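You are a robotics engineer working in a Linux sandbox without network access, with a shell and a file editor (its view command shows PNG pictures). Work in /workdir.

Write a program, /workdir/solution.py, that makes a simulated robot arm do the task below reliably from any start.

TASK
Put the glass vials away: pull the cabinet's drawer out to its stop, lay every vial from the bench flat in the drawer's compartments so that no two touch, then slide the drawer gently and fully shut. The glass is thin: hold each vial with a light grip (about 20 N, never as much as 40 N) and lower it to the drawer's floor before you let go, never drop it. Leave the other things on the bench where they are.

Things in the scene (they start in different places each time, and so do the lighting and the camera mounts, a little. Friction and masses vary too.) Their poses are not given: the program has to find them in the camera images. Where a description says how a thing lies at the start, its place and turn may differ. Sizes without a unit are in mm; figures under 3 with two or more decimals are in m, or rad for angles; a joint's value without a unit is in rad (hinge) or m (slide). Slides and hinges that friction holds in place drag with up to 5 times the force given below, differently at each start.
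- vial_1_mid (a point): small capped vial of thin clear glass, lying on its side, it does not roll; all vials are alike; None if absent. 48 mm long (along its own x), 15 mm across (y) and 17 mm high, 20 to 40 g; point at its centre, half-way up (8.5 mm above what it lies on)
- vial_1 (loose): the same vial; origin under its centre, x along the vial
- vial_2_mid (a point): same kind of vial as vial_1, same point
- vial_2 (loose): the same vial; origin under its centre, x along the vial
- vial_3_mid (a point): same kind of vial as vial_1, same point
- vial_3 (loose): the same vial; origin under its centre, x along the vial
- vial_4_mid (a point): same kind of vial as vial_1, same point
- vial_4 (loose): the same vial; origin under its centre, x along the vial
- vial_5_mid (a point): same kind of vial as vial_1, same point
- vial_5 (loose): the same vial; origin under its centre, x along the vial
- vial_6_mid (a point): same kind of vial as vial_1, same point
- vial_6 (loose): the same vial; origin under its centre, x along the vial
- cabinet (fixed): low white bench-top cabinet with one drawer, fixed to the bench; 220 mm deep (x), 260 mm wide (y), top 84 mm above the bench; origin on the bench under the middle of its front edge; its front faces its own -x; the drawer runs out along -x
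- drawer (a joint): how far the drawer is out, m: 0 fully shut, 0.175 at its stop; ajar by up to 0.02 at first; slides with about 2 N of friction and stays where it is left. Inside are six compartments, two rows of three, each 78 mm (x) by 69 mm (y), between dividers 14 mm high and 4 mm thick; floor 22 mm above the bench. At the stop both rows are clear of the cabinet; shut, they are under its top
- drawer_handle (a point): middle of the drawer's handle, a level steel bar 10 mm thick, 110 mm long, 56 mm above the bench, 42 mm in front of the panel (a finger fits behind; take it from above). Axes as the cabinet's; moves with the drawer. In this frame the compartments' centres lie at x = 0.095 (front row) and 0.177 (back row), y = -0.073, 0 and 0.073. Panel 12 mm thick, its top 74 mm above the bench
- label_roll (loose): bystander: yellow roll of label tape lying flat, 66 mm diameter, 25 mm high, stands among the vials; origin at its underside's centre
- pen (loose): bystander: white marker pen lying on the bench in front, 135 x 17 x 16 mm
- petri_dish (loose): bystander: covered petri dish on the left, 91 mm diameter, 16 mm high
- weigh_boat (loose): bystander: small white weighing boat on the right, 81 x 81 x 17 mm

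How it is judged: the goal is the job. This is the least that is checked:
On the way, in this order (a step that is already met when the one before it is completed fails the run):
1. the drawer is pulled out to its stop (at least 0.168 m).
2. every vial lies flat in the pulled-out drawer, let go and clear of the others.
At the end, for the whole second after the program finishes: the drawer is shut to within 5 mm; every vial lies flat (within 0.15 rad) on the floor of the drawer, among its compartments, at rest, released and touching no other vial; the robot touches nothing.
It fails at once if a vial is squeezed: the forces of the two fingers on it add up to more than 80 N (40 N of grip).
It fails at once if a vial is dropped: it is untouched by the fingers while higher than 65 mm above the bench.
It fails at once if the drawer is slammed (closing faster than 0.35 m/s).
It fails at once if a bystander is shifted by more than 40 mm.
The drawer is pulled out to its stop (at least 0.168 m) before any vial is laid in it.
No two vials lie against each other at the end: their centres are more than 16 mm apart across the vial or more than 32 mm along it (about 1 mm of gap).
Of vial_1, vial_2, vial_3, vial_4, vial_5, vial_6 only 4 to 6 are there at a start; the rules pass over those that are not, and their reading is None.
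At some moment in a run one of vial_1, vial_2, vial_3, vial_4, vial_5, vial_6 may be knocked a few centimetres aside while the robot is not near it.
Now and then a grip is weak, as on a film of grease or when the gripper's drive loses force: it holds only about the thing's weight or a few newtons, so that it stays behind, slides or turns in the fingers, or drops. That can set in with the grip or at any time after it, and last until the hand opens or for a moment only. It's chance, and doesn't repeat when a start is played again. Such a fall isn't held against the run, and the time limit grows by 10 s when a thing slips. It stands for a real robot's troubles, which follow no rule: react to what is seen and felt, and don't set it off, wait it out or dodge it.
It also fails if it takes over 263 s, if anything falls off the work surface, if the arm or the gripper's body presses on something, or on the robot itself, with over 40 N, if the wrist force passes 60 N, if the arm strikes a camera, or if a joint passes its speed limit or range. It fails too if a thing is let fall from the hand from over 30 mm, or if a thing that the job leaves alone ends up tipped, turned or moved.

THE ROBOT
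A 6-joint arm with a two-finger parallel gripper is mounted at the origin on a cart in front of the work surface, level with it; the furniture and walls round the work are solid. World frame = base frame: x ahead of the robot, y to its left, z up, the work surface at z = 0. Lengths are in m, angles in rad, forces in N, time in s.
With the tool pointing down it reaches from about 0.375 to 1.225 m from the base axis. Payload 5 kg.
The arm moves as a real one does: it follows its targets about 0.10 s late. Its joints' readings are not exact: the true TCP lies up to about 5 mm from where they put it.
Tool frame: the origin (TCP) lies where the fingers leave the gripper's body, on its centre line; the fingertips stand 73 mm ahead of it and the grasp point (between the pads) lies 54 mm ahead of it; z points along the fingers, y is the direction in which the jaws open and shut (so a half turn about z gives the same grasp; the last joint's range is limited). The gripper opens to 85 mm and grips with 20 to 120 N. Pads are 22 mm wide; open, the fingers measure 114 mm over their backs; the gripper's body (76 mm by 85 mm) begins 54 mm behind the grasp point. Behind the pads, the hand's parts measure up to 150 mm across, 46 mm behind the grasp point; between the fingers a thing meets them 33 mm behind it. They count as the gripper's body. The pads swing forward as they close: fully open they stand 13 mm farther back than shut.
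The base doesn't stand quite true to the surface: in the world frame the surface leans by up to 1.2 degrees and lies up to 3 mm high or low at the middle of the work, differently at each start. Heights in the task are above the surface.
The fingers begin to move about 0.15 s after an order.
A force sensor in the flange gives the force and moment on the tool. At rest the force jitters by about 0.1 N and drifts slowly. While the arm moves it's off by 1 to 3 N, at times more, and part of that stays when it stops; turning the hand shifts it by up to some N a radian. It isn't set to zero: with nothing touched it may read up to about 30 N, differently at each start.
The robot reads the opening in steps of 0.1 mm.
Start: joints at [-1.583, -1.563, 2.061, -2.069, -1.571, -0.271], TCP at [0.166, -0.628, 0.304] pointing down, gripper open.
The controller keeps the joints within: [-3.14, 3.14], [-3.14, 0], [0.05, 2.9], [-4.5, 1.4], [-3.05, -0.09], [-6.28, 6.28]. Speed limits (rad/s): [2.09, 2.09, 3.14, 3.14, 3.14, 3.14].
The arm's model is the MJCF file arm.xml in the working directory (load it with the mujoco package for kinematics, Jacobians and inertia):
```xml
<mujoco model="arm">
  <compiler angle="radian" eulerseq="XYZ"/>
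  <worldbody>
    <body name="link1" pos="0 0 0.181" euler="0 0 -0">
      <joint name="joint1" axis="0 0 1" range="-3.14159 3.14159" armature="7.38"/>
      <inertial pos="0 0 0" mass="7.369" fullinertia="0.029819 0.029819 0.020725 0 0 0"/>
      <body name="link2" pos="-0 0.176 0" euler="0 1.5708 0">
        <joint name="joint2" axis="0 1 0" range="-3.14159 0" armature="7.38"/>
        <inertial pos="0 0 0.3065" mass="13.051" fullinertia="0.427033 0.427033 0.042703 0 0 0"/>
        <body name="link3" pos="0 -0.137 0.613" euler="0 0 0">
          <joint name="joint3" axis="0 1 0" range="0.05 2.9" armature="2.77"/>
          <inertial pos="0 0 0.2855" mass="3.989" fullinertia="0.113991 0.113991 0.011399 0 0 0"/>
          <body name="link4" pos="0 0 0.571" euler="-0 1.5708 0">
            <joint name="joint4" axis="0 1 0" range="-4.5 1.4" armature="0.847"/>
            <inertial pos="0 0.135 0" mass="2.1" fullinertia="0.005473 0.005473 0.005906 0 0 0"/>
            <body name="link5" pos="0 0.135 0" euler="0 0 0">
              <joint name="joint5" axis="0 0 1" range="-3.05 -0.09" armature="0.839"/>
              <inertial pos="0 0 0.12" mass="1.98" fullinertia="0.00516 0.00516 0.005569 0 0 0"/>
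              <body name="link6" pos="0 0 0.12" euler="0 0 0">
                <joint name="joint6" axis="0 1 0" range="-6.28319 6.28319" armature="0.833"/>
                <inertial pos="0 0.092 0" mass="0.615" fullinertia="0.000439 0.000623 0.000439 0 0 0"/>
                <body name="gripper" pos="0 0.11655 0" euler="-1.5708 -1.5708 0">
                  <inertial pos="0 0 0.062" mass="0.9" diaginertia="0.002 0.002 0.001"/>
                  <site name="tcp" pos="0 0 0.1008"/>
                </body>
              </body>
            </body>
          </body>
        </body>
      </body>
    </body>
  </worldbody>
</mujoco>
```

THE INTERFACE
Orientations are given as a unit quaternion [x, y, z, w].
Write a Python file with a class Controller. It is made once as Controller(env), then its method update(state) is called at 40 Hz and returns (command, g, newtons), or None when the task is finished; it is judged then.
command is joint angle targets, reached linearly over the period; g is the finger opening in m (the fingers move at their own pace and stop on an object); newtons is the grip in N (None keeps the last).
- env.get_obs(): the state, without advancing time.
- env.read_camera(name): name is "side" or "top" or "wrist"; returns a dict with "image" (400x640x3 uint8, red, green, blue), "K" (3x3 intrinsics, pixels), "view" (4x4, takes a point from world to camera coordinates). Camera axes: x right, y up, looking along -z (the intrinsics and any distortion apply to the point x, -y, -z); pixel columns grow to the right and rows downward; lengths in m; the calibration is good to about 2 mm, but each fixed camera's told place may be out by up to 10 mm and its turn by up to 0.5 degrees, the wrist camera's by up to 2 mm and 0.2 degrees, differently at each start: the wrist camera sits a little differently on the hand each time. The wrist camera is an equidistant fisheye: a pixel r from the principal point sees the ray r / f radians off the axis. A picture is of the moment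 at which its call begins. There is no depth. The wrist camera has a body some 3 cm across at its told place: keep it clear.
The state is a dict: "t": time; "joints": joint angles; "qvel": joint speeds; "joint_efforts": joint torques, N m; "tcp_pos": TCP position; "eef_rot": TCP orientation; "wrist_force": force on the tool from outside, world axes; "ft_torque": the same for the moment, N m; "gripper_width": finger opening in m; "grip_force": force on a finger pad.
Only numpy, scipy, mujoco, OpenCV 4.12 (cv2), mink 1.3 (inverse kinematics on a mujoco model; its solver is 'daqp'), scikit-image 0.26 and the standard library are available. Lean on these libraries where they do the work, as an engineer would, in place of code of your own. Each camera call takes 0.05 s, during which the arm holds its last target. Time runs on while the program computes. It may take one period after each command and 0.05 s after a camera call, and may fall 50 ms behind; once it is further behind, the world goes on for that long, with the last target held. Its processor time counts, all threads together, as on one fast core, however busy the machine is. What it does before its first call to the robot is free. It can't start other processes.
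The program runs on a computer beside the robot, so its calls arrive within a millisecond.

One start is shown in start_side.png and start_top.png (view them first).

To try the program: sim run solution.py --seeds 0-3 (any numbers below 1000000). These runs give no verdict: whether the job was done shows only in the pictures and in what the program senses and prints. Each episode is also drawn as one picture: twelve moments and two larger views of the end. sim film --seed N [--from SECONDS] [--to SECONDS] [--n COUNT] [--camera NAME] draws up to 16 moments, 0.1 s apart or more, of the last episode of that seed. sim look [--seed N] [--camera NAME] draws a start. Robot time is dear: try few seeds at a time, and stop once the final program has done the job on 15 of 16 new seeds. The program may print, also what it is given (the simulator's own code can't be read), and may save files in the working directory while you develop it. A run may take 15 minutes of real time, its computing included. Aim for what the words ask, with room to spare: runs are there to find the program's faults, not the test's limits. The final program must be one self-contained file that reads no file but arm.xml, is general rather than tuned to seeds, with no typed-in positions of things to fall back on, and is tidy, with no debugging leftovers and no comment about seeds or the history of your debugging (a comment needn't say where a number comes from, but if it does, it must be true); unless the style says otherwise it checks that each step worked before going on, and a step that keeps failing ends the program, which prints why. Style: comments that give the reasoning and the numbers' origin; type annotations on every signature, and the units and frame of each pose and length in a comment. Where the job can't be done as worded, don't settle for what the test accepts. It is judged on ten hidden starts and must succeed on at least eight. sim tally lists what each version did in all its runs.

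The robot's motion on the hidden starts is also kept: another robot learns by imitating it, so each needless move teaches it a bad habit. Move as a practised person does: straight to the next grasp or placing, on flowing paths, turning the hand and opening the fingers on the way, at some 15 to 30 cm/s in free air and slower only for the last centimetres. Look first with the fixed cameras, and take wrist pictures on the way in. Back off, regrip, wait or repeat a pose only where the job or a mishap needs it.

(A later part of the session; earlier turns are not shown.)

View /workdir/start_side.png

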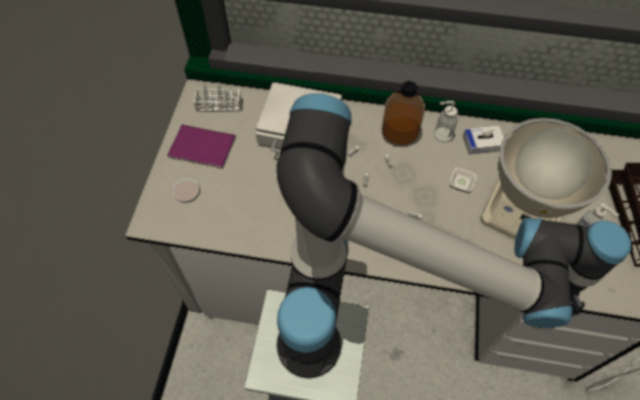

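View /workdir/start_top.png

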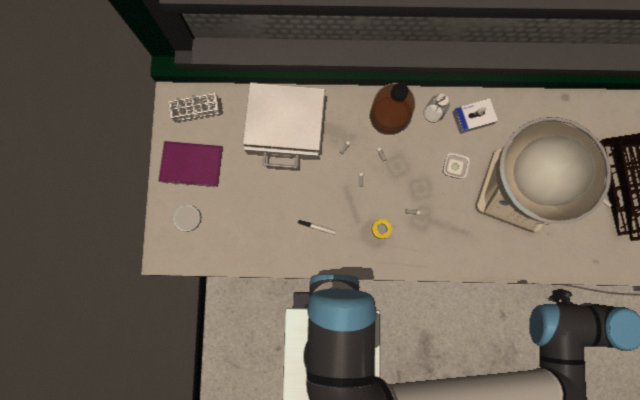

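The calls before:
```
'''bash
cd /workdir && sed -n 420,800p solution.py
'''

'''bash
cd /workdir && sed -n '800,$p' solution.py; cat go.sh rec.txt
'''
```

```text
    for yaw in yaws:
        # A bar must be bluer all along than every patch beside it and beyond its ends
        # (offsets in 2 mm cells), which rules out edges and the long pen.
        mean = cv2.blur(turned(image, yaw), (5, 9))
        inside = np.min([np.roll(mean, shift, 0) for shift in (-6, 0, 6)], 0)
        around = np.max([np.roll(mean, shift, (0, 1))
                         for shift in ((6, 8), (-6, 8), (6, -8), (-6, -8), (19, 0), (-19, 0))], 0)
        scores.append(turned(inside - around, yaw, back=True))
        if half > 0.15:  # spread a large search over several control periods
            yield
    best = np.max(scores, 0) * ~blind
    peaks = np.argwhere((best == cv2.dilate(best, np.ones((13, 13), np.uint8))) & (best > 0.015))  # vials: 0.03 and up
    found: list[Vial] = []
    for count, (i, j) in enumerate(peaks, 1):
        vial = measure_bar(shot, xy[i, j], yaws[np.argmax([s[i, j] for s in scores])], lift)
        if vial and all(np.linalg.norm(vial.xy - other.xy) > 0.012 for other in found):
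            found.append(vial)
        if count % 4 == 0:
            yield
    return found


def find_in_drawer(shot: Shot, centre: Array, lift: Lift) -> Steps:
    """Vials within 0.15 m of world `centre` on the drawer's floor; returns a list of Vial.

    On that grey floor glass has no colour of its own, and a shadow changes the brightness more than
    a vial does. What holds is that a vial is brighter than the floor right beside it, all round.
    """
    xy = grid(centre, 0, (0.15, 0.15), 0.001)
    image, blind = shot.sample(shot.shade, lift(xy))
    disc = cv2.getStructuringElement(cv2.MORPH_ELLIPSE, (9, 9))  # wider than a divider, narrower than a vial
    image = cv2.GaussianBlur(cv2.morphologyEx(cv2.GaussianBlur(image, (0, 0), 0.7), cv2.MORPH_OPEN, disc), (0, 0), 0.7)
    in_sight = cv2.erode((~blind).astype(np.float32), np.ones((5, 5), np.uint8))
    yaws, scores = np.arange(24) * np.pi / 24, []
    for count, yaw in enumerate(yaws, 1):
        view, seen = turned(image, yaw), turned(in_sight, yaw)
        # Any rise of 3 % per mm counts in full, so the score is the share of the outline that shows.
        along, across = ((cv2.Sobel(view, -1, *order, scale=1 / 8) / 0.03).clip(-1, 1) * seen for order in ((0, 1), (1, 0)))
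        ends, sides = cv2.blur(along, (9, 1)), cv2.blur(across, (1, 19))
        parts = [np.roll(cv2.dilate(sign * ends, np.ones((5, 1), np.uint8)), 24 * sign, 0) for sign in (-1, 1)]
        for sign in (-1, 1):
            side = cv2.dilate(sign * sides, np.ones((1, 3), np.uint8))
            parts += [np.roll(side, (half, 7 * sign), (0, 1)) for half in (-9, 9)]
        scores.append(turned((np.mean(parts, 0) + np.min(parts, 0)) / 2, yaw, back=True))
        if count % 2 == 0:
            yield
    best = np.max(scores, 0)
    found: list[Vial] = []
    while best.max() > 0.8:
        # Near-perfect scores form a small plateau in place and angle: take its middle.
        peak = np.unravel_index(best.argmax(), best.shape)
        plateau = (best > best[peak] - 0.03) & (np.linalg.norm(xy - xy[peak], axis=2) < 0.008)
        weights = [(score[plateau] > best[peak] - 0.04).sum() for score in scores]
        middle, yaw = xy[plateau].mean(0), float(np.angle(np.dot(weights, np.exp(2j * yaws)))) / 2
        found.append(Vial(middle, yaw, shot.slant(lift(middle)), in_drawer=True))
        best[(np.abs(to_frame(xy, middle, yaw)) < [0.036, 0.012]).all(2)] = 0  # no two can overlap
    return found


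# ---------------------------------------------------------------------------------------- moving


@dataclass
class Stroke:
    """A straight move at even speed with cosine ramps. Strokes add up, so overlapping ones round
    the corners of a path and a correction blends into a move that is under way."""

    delta: Array  # change of the hand's pose
    start: float  # s
    span: float  # s from the start until it begins to slow
    ramp: float  # s

    @property
    def end(self) -> float:
        return self.start + self.span + self.ramp

    def offset(self, t: float) -> Array:
        def covered(s: float) -> float:
            if s >= self.ramp:
                return s - self.ramp / 2
            return s / 2 - self.ramp / (2 * np.pi) * np.sin(np.pi * s / self.ramp) if s > 0 else 0.0

        return self.delta * (covered(t - self.start) - covered(t - self.start - self.span)) / self.span


class Path:
    """The hand's planned pose (world) over time."""

    def __init__(self, pose: Array) -> None:
        self.origin = pose
        self.strokes: list[Stroke] = []
        self.now = 0.0

    def at(self, t: float) -> Array:
        return self.origin + sum(s.offset(t) for s in self.strokes)

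    @property
    def goal(self) -> Array:
        return self.origin + sum(s.delta for s in self.strokes)

    @property
    def end(self) -> float:
        return max([self.now, *(s.end for s in self.strokes)])

    def add(self, delta: Array, speed: float, ramp: float, start: float = 0.0) -> Stroke:
        """Add a change of pose, at up to `speed` (m/s), from time `start` or else now."""
        self.origin = self.origin + sum(s.delta for s in self.strokes if s.end < self.now)
        span = max(np.linalg.norm(delta[:3]) / speed, abs(delta[3]) / TURN_RATE, ramp)
        stroke = Stroke(delta, max(start, self.now), span, ramp)
        self.strokes = [*(s for s in self.strokes if s.end >= self.now), stroke]
        return stroke

    def moving_across(self) -> bool:
        return bool(np.linalg.norm((self.goal - self.at(self.now))[:2]) > 0.005)

    def brake(self) -> None:
        """Let every stroke slow down from now on, except lifts, which lead away from harm."""
        self.strokes = [s for s in self.strokes if s.start < self.now]
        for s in self.strokes:
            if s.delta[:2].any() or s.delta[2] < 0:
                span = min(s.span, self.now - s.start)
                s.delta, s.span = s.delta * span / s.span, span


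@dataclass
class Grasp:
    xy: Array  # of the hand, world, m
    heading: float  # world, rad
    height: float  # of the fingertips above the bench, m
    opening: float  # m
    clearance: float  # between the hand and the nearest obstacle, m

    @property
    def endwise(self) -> bool:
        return self.opening == WIDE


def clearance(obstacles: Array, xy: Array, heading: float, height: float, opening: float) -> float:
    """Gap (m) between obstacle points (world x, y, height) and the hand with its tips at `height`."""
    rise = obstacles[:, 2] - height
    u, v = np.abs(to_frame(obstacles, xy, heading)).T
    # The hand's section at each rise above the fingertips, as three crossed rectangles (half sizes).
    # Pads and body are the task's figures; the links follow a Robotiq 2F-85, which it resembles.
    backs = opening / 2 + 0.0145
    outer = opening / 2 + np.interp(rise, [0.036, 0.044, 0.055, 0.095], [0.0145, 0.033, 0.034, 0.052])
    fingers = np.maximum(u - np.where(rise > 0.028, 0.014, 0.011), v - outer)
    inner_links = np.where(rise > 0.032, np.maximum(u - 0.020, v - backs), np.inf)
    body = np.where(rise > 0.071, np.maximum(u - 0.038, v - 0.0425), np.inf)
    return float(np.min([fingers, inner_links, body], 0)[rise > -0.001].min(initial=0.05))


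class Controller:
    """Runs the job as one generator, which `update` advances by a control period at a time."""

    def __init__(self, env: Any) -> None:
        self.env = env
        self.arm = mink.Configuration(mujoco.MjModel.from_xml_path("arm.xml"))
        self.tcp_task = mink.FrameTask("tcp", "site", position_cost=1.0, orientation_cost=1.0)
        self.state = env.get_obs()
        self.arm.update(np.array(self.state["joints"]))
        axes = Rotation.from_quat(self.state["eef_rot"]).as_matrix()
        self.path = Path(np.r_[self.fingertips(), np.arctan2(axes[1, 0], axes[0, 0])])
        self.lead = 0.0  # s by which the command runs ahead of the path
        self.opening = float(self.state["gripper_width"])
        self.held_width = 0.0  # the fingers' opening on the vial in hand, m; 0 with none
        self.held_force = 0.0  # the pad force with which that vial was gripped, N
        self.shifted = False  # whether that vial may have slid or turned since
        self.stop_felt = False  # whether the drawer's place is known by touch
        self.forces: deque[Array] = deque(maxlen=12)
        self.todo: list[Vial] = []  # vials still to be put away
        self.stored: list[Vial] = []  # vials lying properly in the drawer; their xy with it open
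        self.clutter = np.empty((0, 3))  # points on the other things: world x, y and height, m
        self.top_offset: Array | None = None  # world xy from the top camera's picture to the wrist's, m
        self.job = self.run()

    def update(self, state: dict[str, Any]) -> tuple[Array, float, float] | None:
        self.path.now += PERIOD
        self.state = state
        self.forces.append(np.array(state["wrist_force"]))
        # A sound grip reads steady to about 0.3 N; it sags while it is weak, and reads otherwise
        # once the vial sits elsewhere on the pads.
        self.shifted |= bool(self.held_width) and abs(state["grip_force"] - self.held_force) > 1.0
        try:
            if state["gripper_width"] < self.held_width - 0.004:
                self.held_width = 0.0
                self.job.throw(Slipped())
            else:
                next(self.job)
        except StopIteration:
            return None
        except Failure as failure:
            print(f"Stopped: {failure}")
            return None
        pose = self.path.at(self.path.now + self.lead)
        c, s = unit(pose[3])
        down = mink.SO3.from_matrix(np.array([[c, s, 0], [s, -c, 0], [0, 0, -1.0]]))
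        self.tcp_task.set_target(mink.SE3.from_rotation_and_translation(down, pose[:3] + TIP * UP))
        for _ in range(2):  # Newton steps from the last solution, which is only millimetres away
            self.arm.integrate_inplace(mink.solve_ik(self.arm, [self.tcp_task], 1.0, "daqp", 1e-8), 1.0)
        return self.arm.q.copy(), self.opening, GRIP

    # ------------------------------------------------------------------------------ small skills

    def fingertips(self) -> Array:
        """Where the hand frame's origin is now: world xyz, m."""
        return self.state["tcp_pos"] + Rotation.from_quat(self.state["eef_rot"]).apply(TIP * UP)

    def until(self, t: float) -> Steps:
        while self.path.now < t:
            yield

    def look(self, camera: str = "wrist") -> Steps:
        """Take a picture; returns a Shot. The arm holds its target for two periods meanwhile, so
        the command before runs one period ahead, and the hand glides through."""
        self.lead = PERIOD
        yield
        self.lead = 0.0
        shot = Shot(self.env.read_camera(camera), camera == "wrist")
        self.path.now += 2 * PERIOD
        if camera == "top" and self.top_offset is not None:
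            shot.view[:3, 3] -= shot.view[:3, :2] @ self.top_offset
        # The pads' grey sides could pass for glass: blank them out (tool frame, 2 mm to spare).
        inner = self.state["gripper_width"] / 2 - 0.002
        for side in (-1, 1):
            pad = np.mgrid[-0.013:0.013:2j, side * inner:side * (inner + 0.012):2j, 0.03:TIP + 0.002:2j]
            shot.ignore(self.state["tcp_pos"] + Rotation.from_quat(self.state["eef_rot"]).apply(pad.reshape(3, -1).T))
        return shot

    def travel(self, xy: Array, heading: float, height: float = CARRY) -> float:
        """Plan the way up and across to world `xy` and `heading`; returns the time of arrival."""
        path, start = self.path, self.path.now
        here = path.goal
        rise = self.bench.z(here) + CARRY - here[2]
        if rise > 0.005:
            # Set off sideways once the fingers are about to clear whatever stands beside the first
            # 6 cm of the way; by then the lift is complete.
            things = self.obstacles(self.cabinet.out)
            course = np.arctan2(*(xy - here[:2])[::-1])
            sweep = here[:2] + np.outer([0, 0.03, 0.06], unit(course))
            beside = things[cdist(things[:, :2], sweep).min(1) < 0.047, 2]
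            clear = self.bench.z(here) + beside.max(initial=BYSTANDER_TOP) + 0.008
            lift = path.add(np.r_[rise * UP, 0], 0.2, 0.35)
            while start < lift.end and path.at(start + 0.1)[2] < clear:
                start += PERIOD
        return path.add(np.r_[self.bench.above(xy, height), heading] - path.goal, SPEED, 0.5, start).end

    def steer(self, xy: Array, heading: float) -> Stroke:
        """Blend a level correction, to world `xy` and `heading`, into the move under way."""
        delta = np.r_[xy, self.path.goal[2], heading] - self.path.goal
        size = np.linalg.norm(delta[:2]) + 0.03 * abs(delta[3])
        return self.path.add(delta, 0.15, float(np.clip(2 * np.sqrt(size), 0.15, 0.4)))

    def sink(self, arrival: float, height: float) -> float:
        """Plan the first part of a descent, to `height` (m), so that it rounds the corner at
        `arrival`; returns the time at which the rest must begin to follow on without a check."""
        drop = self.path.goal[2] - self.bench.z(self.path.goal) - height
        # In the last 0.4 s of a level move 4 cm are left; this descent takes 2 cm of height in them.
        stroke = self.path.add(np.r_[-drop * UP, 0], max(abs(drop), 0.001) / 0.45, 0.3, arrival - 0.4)
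        return stroke.end - stroke.ramp

    def halt(self, way: Array) -> None:
        """Stop a move along the world unit vector `way` where the hand is, not at its leading target."""
        pose = self.path.at(self.path.now)
        pose[:3] += way * ((self.fingertips() - pose[:3]) @ way)
        self.path.origin, self.path.strokes = pose, []

    def feel(self, way: Array, legs: Sequence[tuple[float, float]], start: float = 0.0,
             drawer: bool = False) -> Steps:
        """Move along the world unit vector `way` until something is met; returns whether it was.

        `legs` are pairs (distance from the path's goal at which the leg ends, speed), in m and m/s.
        The move also ends, untouched, if a grip gives way. With the `drawer` in hand, the hand
        yields sideways so as to follow the slide.
        """
        path, ramp, done, slow_from = self.path, 0.3, 0.0, self.path.now
        for (distance, speed), (_, next_speed) in zip(legs, [*legs[1:], (0.0, 0.0)]):
            length = distance - done - next_speed * ramp / 2  # the next leg covers the rest as it blends in
            if length > 0:
                start = path.add(np.r_[way * length, 0], speed, ramp, start).end - ramp
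                done += length
                if speed > 0.05:
                    slow_from = start + ramp
        # The sensor is up to 3 N off in motion. A touch is a sudden rise over the recent readings,
        # or a load well beyond that error (and beyond the drawer's drag, measured at up to 15 N).
        rise, limit = (6.0, 30.0) if drawer else (3.5, 7.0)
        rest, width, shifted = np.mean(self.forces, 0), self.state["gripper_width"], self.shifted
        while path.now < path.end - 2 * PERIOD:  # the fingers' own delay covers the last instants
            yield
            loads = np.array(self.forces) - rest
            against = -loads @ way
            slow = path.now > slow_from
            if against[-1] > limit or (slow and against[-1] - np.median(against[:-3]) > rise):
                # One command a millimetre back checks the arm's run-on; 0.1 mm of it is kept.
                self.halt(way)
                path.origin[:3] -= way * 0.001
                yield
                path.origin[:3] += way * 0.0009
                return True
            if self.shifted and not shifted and not slow:
                self.halt(way)
                return False
            if drawer:
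                side = loads[-1] + against[-1] * way
                # 0.3 mm/s per newton over 2 N: slow enough to be stable with the arm's lag.
                path.origin[:3] += side * max(1 - 2 / np.linalg.norm(side), 0) * 0.0003 * PERIOD
                if abs(self.state["gripper_width"] - width) > 0.005:
                    path.brake()
                    yield from self.until(path.end + 0.1)
                    return False
        return False

    def close_fingers(self) -> Steps:
        """Close until the fingers come to rest; returns their opening (m)."""
        self.opening, start = 0.0, self.path.now
        widths: deque[float] = deque(maxlen=3)
        while self.path.now < start + 0.3 or (np.ptp(widths) > 0.0003 and self.path.now < start + 1.5):
            yield
            widths.append(self.state["gripper_width"])
        return widths[-1]

    def open_fingers(self, opening: float) -> Steps:
        self.opening, self.held_width, start = opening, 0.0, self.path.now
        yield from self.until(start + 0.15)
        while self.state["gripper_width"] < opening - 0.003:
            if self.path.now > start + 2:
                raise Failure("the fingers do not open")
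            yield

    # ------------------------------------------------------------------------- knowing the scene

    def on_bench(self, xy: Array) -> Array:
        return self.bench.above(xy, VIAL_HEIGHT / 2)

    def survey(self) -> Steps:
        """Find the cabinet, the vials and whatever else lies on the bench with the top camera."""
        shot = yield from self.look("top")
        self.cabinet = Cabinet(shot)
        self.area = np.array([0.55, -0.1])  # world xy: middle of what the arm reaches on the bench
        self.bench = Bench(self.area)
        self.todo = yield from self.spot_on_bench(shot, self.area, 0.42)
        if not self.todo:
            raise Failure("the top camera shows no vial")
        # Anything else that differs from the bench by a good part of what a vial does is in the way.
        xy = grid(self.area, 0, (0.42, 0.42), 0.004)
        tint, blind = shot.sample(shot.tint, self.on_bench(xy))
        odd = np.abs(tint - np.median(tint[~blind])) > max(np.median([v.contrast for v in self.todo]) * 0.4, 0.02)
        odd = cv2.morphologyEx((odd & ~blind).astype(np.uint8), cv2.MORPH_OPEN, np.ones((2, 2), np.uint8)) > 0
        points = xy[odd]
        points = points[cdist(points, np.vstack([v.outline() for v in self.todo])).min(1) > 0.009]
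        self.clutter = np.c_[points, np.full(len(points), BYSTANDER_TOP)]

    def spot_on_bench(self, shot: Shot, centre: Array, half: float) -> Steps:
        """Vials on the bench within `half` (m) of world `centre`; returns a list of Vial."""
        self.cabinet.hide(shot)
        found = yield from find_on_bench(shot, centre, half, self.on_bench)
        tint, blind = shot.sample(shot.tint, self.on_bench(grid(self.area, 0, (0.25, 0.25), 0.01)))

        def on_bare_bench(vial: Vial) -> bool:
            """Bars also turn up on other things: on labels and caps, and on the half-hidden pen."""
            about, hidden = shot.sample(shot.tint, self.on_bench(grid(vial.xy, vial.yaw, (0.04, 0.03), 0.004)))
            bare = np.abs(about[~hidden] - np.median(tint[~blind])) < 0.02 + min(vial.contrast, 0.2) / 3
            covered = cdist(vial.outline(), self.clutter[:, :2]).min(1, initial=1.0) < 0.005
            return bare.mean() > 0.5 and covered.mean() < 0.4

        return [vial for vial in found if on_bare_bench(vial)]

    def spot_in_drawer(self, shot: Shot) -> Steps:
        """Vials in the open drawer; returns a list of Vial."""
        if self.cabinet.out != TRAVEL:
            return []
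        # At more of a slant the dividers' sides grow wide enough to pass for vials.
        found = yield from find_in_drawer(shot, self.cabinet.from_drawer(COMPARTMENTS.mean(0)),
                                          lambda xy: self.bench.above(xy, FLOOR + VIAL_HEIGHT / 2))
        return [vial for vial in found if self.over_drawer(vial.xy, 0.0) and vial.slant < 0.6]

    def over_drawer(self, xy: Array, margin: float) -> bool:
        """Whether world `xy` lies within `margin` (m) of the open drawer's compartments."""
        inside = np.abs(self.cabinet.to_drawer(xy) - COMPARTMENTS) < COMPARTMENT_HALF + 0.002 + margin
        return self.cabinet.out == TRAVEL and bool(inside.all(1).any())

    def register(self, offset: Array) -> None:
```

```text
    def register(self, offset: Array) -> None:
        """Shift what the top camera placed by the first `offset` (world xy, m) the wrist camera shows."""
        if self.top_offset is None and np.linalg.norm(offset) < 0.03:
            self.top_offset = offset
            for vial in self.todo:
                vial.xy = vial.xy + offset
            self.clutter[:, :2] += offset
            self.cabinet.prior[:2] += offset
            if not self.cabinet.views:
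                self.cabinet.pose[:2] += offset

    def obstacles(self, out: float, but: Vial | None = None) -> Array:
        """All known things but one vial, as points (world x, y, height; m), with the drawer `out`."""
        vials = [np.c_[v.outline(), np.full(len(v.outline()), VIAL_HEIGHT + FLOOR * v.in_drawer)]
                 for v in self.todo + self.stored if v is not but and (out > TRAVEL / 2 or not v.in_drawer)]
        return np.vstack([self.cabinet.obstacles(out), self.clutter, *vials])

    def plan_grasp(self, vial: Vial, things: Array, endwise: bool) -> Grasp:
        """The plainest grasp that clears `things` by 5 mm, else the one that clears them best."""
        things = things[np.linalg.norm(things[:, :2] - vial.xy, axis=1) < 0.12]
        # Of the two headings take the one with the camera on the robot's side: the tall things
        # stand round the far sides of the work. Near the divide, keep to the present one.
        inward = nearest_turn(np.arctan2(-vial.xy[1], -vial.xy[0]), self.path.goal[3], 2 * np.pi)
        wanted = float(np.clip(self.path.goal[3], inward - 0.25, inward + 0.25))
        options = [(opening, shift, 0.0) for shift in (0, 0.006, -0.006, 0.011, -0.011) for opening in (OPEN, NARROW)]
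        if endwise:
            options += [(WIDE, shift, np.pi / 2) for shift in (0, 0.005, -0.005)]
        # A vial that leans on a divider is taken just above where a flat one would reach.
        height = TIP_HEIGHT
        if vial.in_drawer:
            height = FLOOR + TIP_HEIGHT if self.lies_flat(vial) else FLOOR + VIAL_HEIGHT + 0.0005
        grasps = []
        for opening, shift, turn in options:
            xy, heading = vial.xy + shift * unit(vial.yaw + turn), nearest_turn(vial.yaw + turn, wanted, np.pi)
            grasps.append(Grasp(xy, heading, height, opening, clearance(things, xy, heading, height, opening)))
        # Endwise only as a last resort, since it has to be followed by a regrip.
        return max(grasps, key=lambda g: min(g.clearance, 0.005) - (0.0035 if g.endwise else 0))

    def lies_flat(self, vial: Vial) -> bool:
        """Whether a vial in the drawer lies inside one compartment, and so on its floor."""
        local = self.cabinet.to_drawer(vial.outline())
        return bool((np.abs(local[:, None] - COMPARTMENTS) < COMPARTMENT_HALF + 0.0015).all((0, 2)).any())

    # ------------------------------------------------------------------------------- the drawer

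    def handle_xy(self, bias: float) -> Array:
        return self.cabinet.from_drawer(np.array([HANDLE_X - bias, 0]))

    def reach_handle(self, bias: float, strayed: bool) -> Steps:
        """Lower the open fingers round the handle, `bias` (m) further out than it seems to be;
        `strayed` says that the drawer may not be where it was left."""
        cabinet = self.cabinet
        self.opening = OPEN + 0.002  # leaves the back finger 10 mm from the panel, 12 from the bar

        def heading() -> float:
            return nearest_turn(cabinet.yaw + np.pi / 2, self.path.goal[3], np.pi)

        arrival = self.travel(self.handle_xy(bias), heading())
        go_on = arrival - 0.25
        if not cabinet.views:
            before = cabinet.pose[:2].copy()
            go_on = self.sink(arrival, CABINET_TOP)
            for lead in (0.9, 0.55, 0.2):
                yield from self.until(arrival - lead)
                yield from cabinet.refine((yield from self.look()))
                self.steer(self.handle_xy(bias), heading())
            if cabinet.views[-1][1].sum() < 30:
                raise Failure("the wrist camera does not show the cabinet where the top camera did")
            self.register(cabinet.pose[:2] - before)
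            # Against touch the fit reads 3 to 6 mm low; the rounded edges make the top look small.
            self.bench.learn(self.bench.row(cabinet.pose), cabinet.pose[2] + 0.0045, 0.002)
        elif strayed:
            yield from self.until(arrival)
            cabinet.align((yield from self.look()), 0, 0.04)
            go_on = self.steer(self.handle_xy(bias), heading()).end
        # Fingertips 16 mm below the bar, which puts it near the middle of the pads.
        drop = self.path.goal[2] - self.bench.z(self.path.goal) - (HANDLE_HEIGHT - 0.016)
        yield from self.until(go_on - PERIOD)
        yield from self.feel(-UP, [(drop, 0.12)])

    def draw(self, to: float) -> Steps:
        """With the handle gripped, slide the drawer towards `to` (m); returns whether it was felt
        to reach that end of its travel."""
        cabinet, sign = self.cabinet, 1 if to else -1
        begin, ahead = self.fingertips(), -sign * unit(cabinet.yaw)
        cabinet.pose[6] += HANDLE_X - cabinet.to_drawer(begin)[0]  # the bar is now where the hand is
        distance = sign * (to - cabinet.out)
        doubt = 0.003 if self.stop_felt else 0.007  # of where the end lies: known by touch, or by eye
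        stopped = yield from self.feel(np.r_[ahead, ahead @ self.bench.plane[1:]],
                                       [(distance - doubt, 0.15), (distance + 0.008, CREEP)], drawer=True)
        end = self.fingertips()
        lag = max(self.state["gripper_width"] - HANDLE_THICKNESS, 0) / 2  # if the fingers gave way
        cabinet.pose[6] += HANDLE_X - cabinet.to_drawer(end)[0] - sign * lag
        if not stopped or sign * (to - cabinet.out) > doubt:
            return False
        if not self.stop_felt and distance > 0.1:
            # The hand has followed the slide, which runs level with the bench.
            self.bench.learn(np.r_[0, (end - begin)[:2]], (end - begin)[2], 0.001)
        # The end stop fixes the cabinet's place along its x better than the camera did.
        cabinet.pose[:2] -= (cabinet.out - to) * unit(cabinet.yaw)
        cabinet.pose[6], self.stop_felt = to, True
        return True

    def slide_drawer(self, to: float) -> Steps:
        """Move the drawer to an end of its travel, 0 or TRAVEL (m), and let go of it."""
        round_bar = False
        for attempt in range(TRIES):
            # Erring towards the middle lets the closing fingers slide the drawer, not jam it at a stop.
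            bias = 0.002 * np.sign(TRAVEL / 2 - self.cabinet.out)
            if round_bar:
                self.opening = NARROW
                yield from self.until(self.steer(self.handle_xy(bias), self.path.goal[3]).end + 0.1)
            else:
                yield from self.reach_handle(bias, strayed=attempt > 0)
            if abs((yield from self.close_fingers()) - HANDLE_THICKNESS) < 0.004 and (yield from self.draw(to)):
                yield from self.open_fingers(OPEN)
                return
            print("The drawer did not get to the end of its travel; gripping the handle anew.")
            round_bar = HANDLE_THICKNESS / 2 < self.state["gripper_width"] < 0.06
            if not round_bar:
                yield from self.open_fingers(OPEN)
        raise Failure(f"the drawer does not {'open to its stop' if to else 'shut'}")

    # -------------------------------------------------------------------------------- the vials

    def store(self, vial: Vial) -> None:
        self.todo.remove(vial)
        self.stored.append(vial)

    def unclaimed(self, found: list[Vial], vial: Vial) -> Vial | None:
        """Of the `found` vials that are none of the other known ones, the nearest to `vial`."""
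        free = list(found)
        for other in self.todo + self.stored:
            match = min((f for f in free if f.in_drawer == other.in_drawer),
                        key=lambda f: np.linalg.norm(f.xy - other.xy), default=None)
            if other is not vial and match and np.linalg.norm(match.xy - other.xy) < 0.025:
                free.remove(match)
                if other.in_drawer:  # a falling vial may have nudged it
                    other.xy, other.yaw = match.xy, match.yaw
        # A bar that is partly hidden passes for the vial only right where that is expected.
        free = [f for f in free if not f.cut_off or np.linalg.norm(f.xy - vial.xy) < 0.025]
        return min(free, key=lambda f: np.linalg.norm(f.xy - vial.xy), default=None)

    def sight(self, vial: Vial, passing: bool) -> Steps:
        """Look for a vial where it was, or a knock away, and update it; returns whether it was seen."""
        shot = yield from self.look()
        found = yield from (self.spot_in_drawer(shot) if vial.in_drawer else self.spot_on_bench(shot, vial.xy, 0.11))
        seen = self.unclaimed(found, vial)
        if seen is None:
            return False
        self.register(seen.xy - vial.xy)
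        # Seen from afar and in passing, a vial is misplaced by up to 12 mm: follow only a real move.
        if not passing or np.linalg.norm(seen.xy - vial.xy) > 0.012 * min(seen.slant, 1.0):
            vial.xy = seen.xy
        if seen.slant < 0.7 or abs(nearest_turn(seen.yaw - vial.yaw, 0, np.pi)) > 0.2:
            vial.yaw = seen.yaw
        vial.slant, vial.confirmed = seen.slant, True
        return True

    def pick(self, vial: Vial, endwise: bool) -> Steps:
        """Reach for a vial and grip it; returns the Grasp, or None if it has to be planned anew."""
        path, bench = self.path, self.bench
        vial.slant = np.inf
        grasp = self.plan_grasp(vial, self.obstacles(self.cabinet.out, vial), endwise)
        arrival = self.travel(grasp.xy, grasp.heading)
        go_on = None  # when the descent is to go on, once it has begun
        # Two pictures from afar catch a knock early; the third, from nearly above, sets the grasp.
        # The last two are needed only after a late correction.
        for lead in (1.0, 0.55, 0.1, -0.1, -0.1):
            if lead > 0.1 and arrival - lead < path.now:
                continue
            if lead <= 0.1 and go_on is None and np.isfinite(vial.slant) and grasp.clearance > 0:
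                go_on = self.sink(arrival, max(HOVER, grasp.height + 0.04))
            yield from self.until(arrival - lead)
            if not (yield from self.sight(vial, passing=lead > 0.1)):
                if lead <= 0.1 and vial.slant < 0.6:
                    break
                continue
            grasp = self.plan_grasp(vial, self.obstacles(self.cabinet.out, vial), endwise)
            self.opening = grasp.opening
            correction = self.steer(grasp.xy, grasp.heading)
            if np.linalg.norm(correction.delta[:2]) > 0.008 or abs(correction.delta[3]) > 0.25:
                arrival = max(arrival, correction.end)
            elif lead <= 0.1:
                break
        if not np.isfinite(vial.slant):
            print("A vial is not where it was; looking for it.")
            yield from self.search(vial)
            return None
        if clearance(self.cabinet.obstacles(self.cabinet.out), grasp.xy, grasp.heading, grasp.height, grasp.opening) < 0:
            return None
        # While the bench's z here is unsure, feel for it; then the grasp's depth is certain.
        floor = FLOOR if vial.in_drawer else 0.0
        doubt = bench.doubt(bench.row(grasp.xy))
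        gap = path.goal[2] - bench.z(grasp.xy)  # from the shut fingertips down to the bench
        safe = max(grasp.height + 0.002, floor + 3 * doubt + 0.001) if grasp.clearance > 0.002 else floor + BYSTANDER_TOP + 0.003
        final = floor - 0.012 if doubt > 0.0017 and not grasp.endwise else grasp.height
        legs = [(gap - max(safe, final + 0.002), DESCENT), (gap - final, 1.5 * CREEP if final > floor else CREEP)]
        if (yield from self.feel(-UP, legs, go_on or arrival - 0.1)):
            # Open fingertips stand back: 13 mm at 85 mm, but on their arc under 1 mm at 32 mm.
            felt = self.fingertips()[2] + 0.013 * (grasp.opening / 0.085) ** 3 - floor
            if felt - bench.z(grasp.xy) > max(3.5 * doubt, 0.008):
                print("The fingers met something on the way down; looking again.")
                return None
            bench.learn(bench.row(grasp.xy), felt, 0.0005)
            path.add(np.r_[(bench.z(grasp.xy) + grasp.height - path.goal[2]) * UP, 0], 0.03, 0.1)
            yield from self.until(path.now + 0.05)
        width = yield from self.close_fingers()
        if width < 0.005 and grasp.height > DIVIDER_TOP:  # nothing stands that high: it lies flat after all
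            self.store(vial)
            return None
        if abs(width - (VIAL_LENGTH if grasp.endwise else VIAL_WIDTH)) > 0.004 or self.state["grip_force"] < GRIP / 2:
            print("No proper grip on the vial; taking it anew.")
            yield from self.open_fingers(grasp.opening)
            return None
        self.held_width, self.held_force, self.shifted = width, self.state["grip_force"], False
        return grasp

    def touch_down(self, expected: float, doubt: float, level: bool) -> Steps:
        """Lower the held vial until it rests. A `level` vial that has not shifted does so with the
        fingertips at world z `expected`, give or take `doubt` (m). Returns how much higher they
        stopped (m), or None if the vial's seat in the fingers was not to be trusted."""
        last_touch = np.inf
        for _ in range(TRIES):
            gap, seated = self.path.goal[2] - expected, level and not self.shifted
            if np.isfinite(last_touch):
                legs = [(gap + 0.025, CREEP)]
            elif seated:  # the middle leg forgives a slide that went unnoticed
                legs = [(gap - 3 * doubt - 0.005, DESCENT), (gap - 2.5 * doubt, 3 * CREEP), (gap + 0.025, CREEP)]
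            else:  # it may hang up to half its length lower
                legs = [(gap - VIAL_LENGTH / 2, DESCENT), (gap + 0.025, 2 * CREEP)]
            if (yield from self.feel(-UP, legs)):
                z = self.fingertips()[2]
                # Letting go in mid-air would drop it, so a touch far too early has to be felt twice.
                if z - expected < 0.010 or last_touch - z < 0.001:
                    return z - expected if seated else None
                last_touch = z
            elif self.fingertips()[2] < expected - 0.02:
                break
        raise Failure("nothing firm was felt under the vial")

    def lay(self, vial: Vial, grasp: Grasp, xy: Array, heading: float, floor: float) -> Steps:
        """Carry the held vial to world `xy`, lower it on to what lies `floor` (m) above the bench
        and let go; returns whether it came down low enough to be lying flat."""
        bench, source_z = self.bench, self.fingertips()[2] - (FLOOR if vial.in_drawer else 0.0)
        along, across = to_frame(vial.xy, grasp.xy, grasp.heading)  # the vial's centre, hand frame
        target = xy - along * unit(heading) - across * unit(heading + np.pi / 2)
        arrival = self.travel(target, heading)
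        go_on = self.sink(arrival, HOVER)
        if floor and len(self.todo) == 1:
            yield from self.look_for_leftovers(vial)
        if floor and not self.stored:
            # The first time in, check on the dividers: the open fingers clear them by only 8 mm.
            yield from self.until(arrival - 0.1)
            before = self.cabinet.pose[:2].copy()
            self.cabinet.centre_on_dividers((yield from self.look()), bench)
            xy, target = (point + self.cabinet.pose[:2] - before for point in (xy, target))
            go_on = max(go_on, self.steer(target, heading).end - 0.3)
        yield from self.until(go_on)
        # Only the lean between there and here matters: the depth of the grasp cancels.
        row = bench.row(target) - bench.row(grasp.xy)
        doubt = bench.doubt(row)
        early = yield from self.touch_down(source_z + row @ bench.plane + floor, doubt, level=not vial.in_drawer)
        if early is not None and abs(early) < 3 * doubt + 0.001:
            bench.learn(row, row @ bench.plane + early, 0.0007)
        # Short of a divider's height, the vial is on the floor, and too level to stay on end.
        flat = self.fingertips()[2] - bench.z(target) - floor < TIP_HEIGHT + 0.011
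        yield from self.open_fingers(grasp.opening if grasp.endwise else NARROW)
        vial.xy, vial.yaw, vial.in_drawer = xy, vial.yaw + heading - grasp.heading, floor > 0
        return flat

    def look_for_leftovers(self, last: Vial) -> Steps:
        """With the `last` known vial in hand, check with the top camera that the bench is bare."""
        found = yield from self.spot_on_bench((yield from self.look("top")), self.area, 0.42)
        self.todo += [v for v in found if not v.cut_off and np.linalg.norm(v.xy - last.xy) > 0.04]

    def free_compartment(self, vial: Vial) -> Array:
        """World xy (m) of the first compartment that no other vial lies in or reaches into."""
        others = [self.cabinet.to_drawer(v.outline()) for v in self.todo + self.stored if v.in_drawer and v is not vial]
        for centre in COMPARTMENTS:
            if not any((np.abs(points - centre) < COMPARTMENT_HALF).all(1).any() for points in others):
                return self.cabinet.from_drawer(centre)
        raise Failure("no compartment is free")

    def free_spot(self, vial: Vial, heading: float) -> Array:
        """The nearest world xy (m) on the bench with room for the hand all round, the drawer open."""
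        things = self.obstacles(TRAVEL, vial)
        spots = grid(vial.xy, 0, (0.2, 0.2), 0.015).reshape(-1, 2)
        spots = spots[np.linalg.norm(spots, axis=1) > 0.42]  # within reach
        tall = things[:, 2] > BYSTANDER_TOP
        roomy = (cKDTree(things[tall, :2]).query(spots)[0] > 0.07) & (cKDTree(things[~tall, :2]).query(spots)[0] > 0.05)
        if not roomy.any():
            raise Failure("there is no room on the bench to set a vial aside")
        return min(spots[roomy], key=lambda spot: np.linalg.norm(spot - vial.xy))

    def move(self, vial: Vial) -> Steps:
        """One try at laying a vial in the drawer, or, where that cannot be, at setting it aside."""
        vial.tries += 1
        if vial.tries > TRIES + 1:
            raise Failure("a vial could not be put away in several tries")
        grasp = yield from self.pick(vial, endwise=True)
        if grasp is None:
            return
        try:
            if self.cabinet.out != TRAVEL or grasp.endwise:
                yield from self.lay(vial, grasp, self.free_spot(vial, grasp.heading), grasp.heading, 0.0)
                return
            # Jaws across the drawer: along it, the hand's links would meet the panel or the cabinet.
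            heading = nearest_turn(self.cabinet.yaw + np.pi, grasp.heading, 2 * np.pi)
            if (yield from self.lay(vial, grasp, self.free_compartment(vial), heading, FLOOR)):
                self.store(vial)
            else:
                print("The vial did not touch down as expected; checking how it lies.")
                yield from self.search(vial)
        except Slipped:
            print("The vial slipped out of the fingers; going back for it.")
            if self.fingertips()[2] - self.path.at(self.path.now)[2] > 0.002 and not self.path.moving_across():
                self.halt(-UP)  # or the fingers would come down on it
            self.path.brake()
            self.opening = OPEN
            vial.xy, vial.in_drawer = self.fingertips()[:2], False
            if self.over_drawer(vial.xy, 0.08) or self.room(vial, self.cabinet.out) < 0.005:
                yield from self.search(vial)

    def look_down(self, vial: Vial, centre: Array, turn: float) -> Steps:
        """Look for a lost vial from above world `centre`, the hand turned by `turn` (rad), and with
        the top camera; returns whether it was found. One that lies properly in the drawer stays."""
        heading = nearest_turn(self.cabinet.yaw + np.pi + turn, self.path.goal[3], 2 * np.pi)
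        # The camera, 77 mm off the hand's axis, goes over the spot, high enough to take in the drawer.
        yield from self.until(self.travel(centre - 0.077 * unit(heading), heading, 0.15))
        shot = yield from self.look()
        found = yield from self.spot_in_drawer(shot)
        found += yield from self.spot_on_bench(shot, centre, 0.2)
        seen = self.unclaimed(found, vial)
        if seen is None:
            found = yield from self.spot_on_bench((yield from self.look("top")), self.area, 0.42)
            seen = self.unclaimed(found, vial)
        if seen is None:
            return False
        vial.xy, vial.yaw, vial.in_drawer = seen.xy, seen.yaw, seen.in_drawer
        apart = all(cdist(vial.outline(), v.outline()).min() > 0.003 for v in self.stored)
        if vial.in_drawer and self.lies_flat(vial) and apart:
            self.store(vial)
        return True

    def search(self, vial: Vial) -> Steps:
        """Find a vial that may be anywhere, likeliest places first."""
        drawer = self.cabinet.from_drawer(COMPARTMENTS.mean(0))
        views = [(vial.xy, 0.0), (self.area, 0.0)]
        if self.cabinet.out == TRAVEL:
            # The second look into the drawer has the hand turned, which moves its shadow.
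            views.insert(0 if self.over_drawer(vial.xy, 0.04) else 1, (drawer, 0.0))
            views.insert(2, (drawer, 1.0))
        for centre, turn in views:
            if (yield from self.look_down(vial, centre, turn)):
                return
        if self.cabinet.out == TRAVEL:  # a vial just fits under the drawer
            yield from self.slide_drawer(0.0)
            if (yield from self.look_down(vial, drawer, 0.0)):
                return
        if vial.confirmed:
            raise Failure("a vial is lost: it is to be seen neither on the bench nor in the drawer")
        print("What the top camera took for a vial is not there.")
        self.todo.remove(vial)

    def room(self, vial: Vial, out: float, endwise: bool = True) -> float:
        """The clearance (m, counted up to 5 mm) that the cabinet leaves for a grasp, the drawer `out`."""
        return min(self.plan_grasp(vial, self.cabinet.obstacles(out), endwise).clearance, 0.005)

    def effort(self, vial: Vial) -> tuple[bool, float]:
        """Sort key: vials with room about them first, then the quickest to reach."""
        grasp = self.plan_grasp(vial, self.obstacles(self.cabinet.out, vial), False)
        goal = self.path.goal
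        return grasp.clearance < 0.002, max(np.linalg.norm(grasp.xy - goal[:2]) / SPEED, abs(grasp.heading - goal[3]) / TURN_RATE)

    def run(self) -> Steps:
        yield from self.survey()
        cabinet = self.cabinet
        while self.todo:
            if cabinet.out == TRAVEL:
                ready = [v for v in self.todo if v.in_drawer or self.room(v, TRAVEL) > 0]
                if ready:
                    yield from self.move(min(ready, key=self.effort))
                elif any(self.room(v, 0.0) > 0 for v in self.todo):
                    print("A vial lies too close to the open drawer; shutting it to get at the vial.")
                    yield from self.slide_drawer(0.0)
                else:
                    raise Failure("a vial lies too close to the cabinet for the hand to take it")
            else:
                # The drawer runs out over any vial in its way, so those have to be set aside first.
                in_the_way = [v for v in self.todo if not v.in_drawer
                              and self.room(v, cabinet.out) > max(self.room(v, TRAVEL, endwise=False) + 0.001, 0)]
                if in_the_way:
                    yield from self.move(min(in_the_way, key=self.effort))
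                else:
                    yield from self.slide_drawer(TRAVEL)
        if cabinet.out != 0.0:
            yield from self.slide_drawer(0.0)
            yield from self.until(self.path.add(np.r_[(CARRY - HANDLE_HEIGHT + 0.02) * UP, 0], 0.2, 0.35).end + 0.1)
        if len(self.stored) < 4:
            raise Failure(f"only {len(self.stored)} vials were found and put away, and there are at least 4")
        print(f"Done: {len(self.stored)} vials are in the drawer, and it is shut.")
cat solution.py rec.txt > dev.py; sim run dev.py --seeds $1


import pickle as _pk, os as _os
np.set_printoptions(precision=4, suppress=True, linewidth=200)
_Base = Controller
class _Env:
    def __init__(s, env, owner): s.e, s.o = env, owner
    def get_obs(s): return s.e.get_obs()
    def read_camera(s, n):
        c = s.e.read_camera(n); _pk.dump(('pic', dict(c, name=n, st=s.o.state)), s.o._f); return c
class Controller(_Base):
    def __init__(s, env):
        import time
        nm = f"data/r{int(time.time())%100000}_{_os.getpid()%1000}.pkl"; print(nm)
        s._f = open(nm, 'wb', buffering=0)
        super().__init__(_Env(env, s))
    def update(s, st):
        try: r = super().update(st)
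        except Exception:
            import traceback; print(traceback.format_exc()); r = None
        _pk.dump(('log', (st, s.path.at(s.path.now), s.opening, s.path.now, s.cabinet.pose.copy() if hasattr(s, 'cabinet') else None)), s._f)
        return r
    def feel(s, way, legs, start=0.0, drawer=False):
        t0 = s.state['t']; f0 = np.mean(s.forces, 0)
        r = yield from super().feel(way, legs, start, drawer)
        tip = s.fingertips()
        print(f"  {t0:.1f}-{s.state['t']:.1f} feel {'drawer' if drawer else 'held' if s.held_width else 'empty'} {r} h={1e3*(tip[2]-s.bench.z(tip)):.1f} legs", np.round([l[0]*1e3 for l in legs], 1), 'plane', s.bench.plane, f"out {s.cabinet.to_drawer(tip)[0]-HANDLE_X-s.cabinet.out:.4f}" if drawer else '', s.cabinet.pose if drawer else '')
        return r
    def sight(s, v, passing):
        old = v.xy.copy(); r = yield from super().sight(v, passing)
        print(f"  {s.state['t']:.1f} sight", r, v.xy, ((v.xy-old)*1e3).round(1), round(v.slant, 2))
        return r
    def close_fingers(s):
        r = yield from super().close_fingers(); print(f"  {s.state['t']:.1f} grip {r:.4f} {s.state['grip_force']:.1f}"); return r
    def search(s, v):
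        r = yield from super().search(v)
        print(f"  {s.state['t']:.1f} found", s.cabinet.to_drawer(v.xy), round(v.yaw - s.cabinet.yaw, 2), 'in' if v.in_drawer else 'bench', 'stored' if v in s.stored else '')
```

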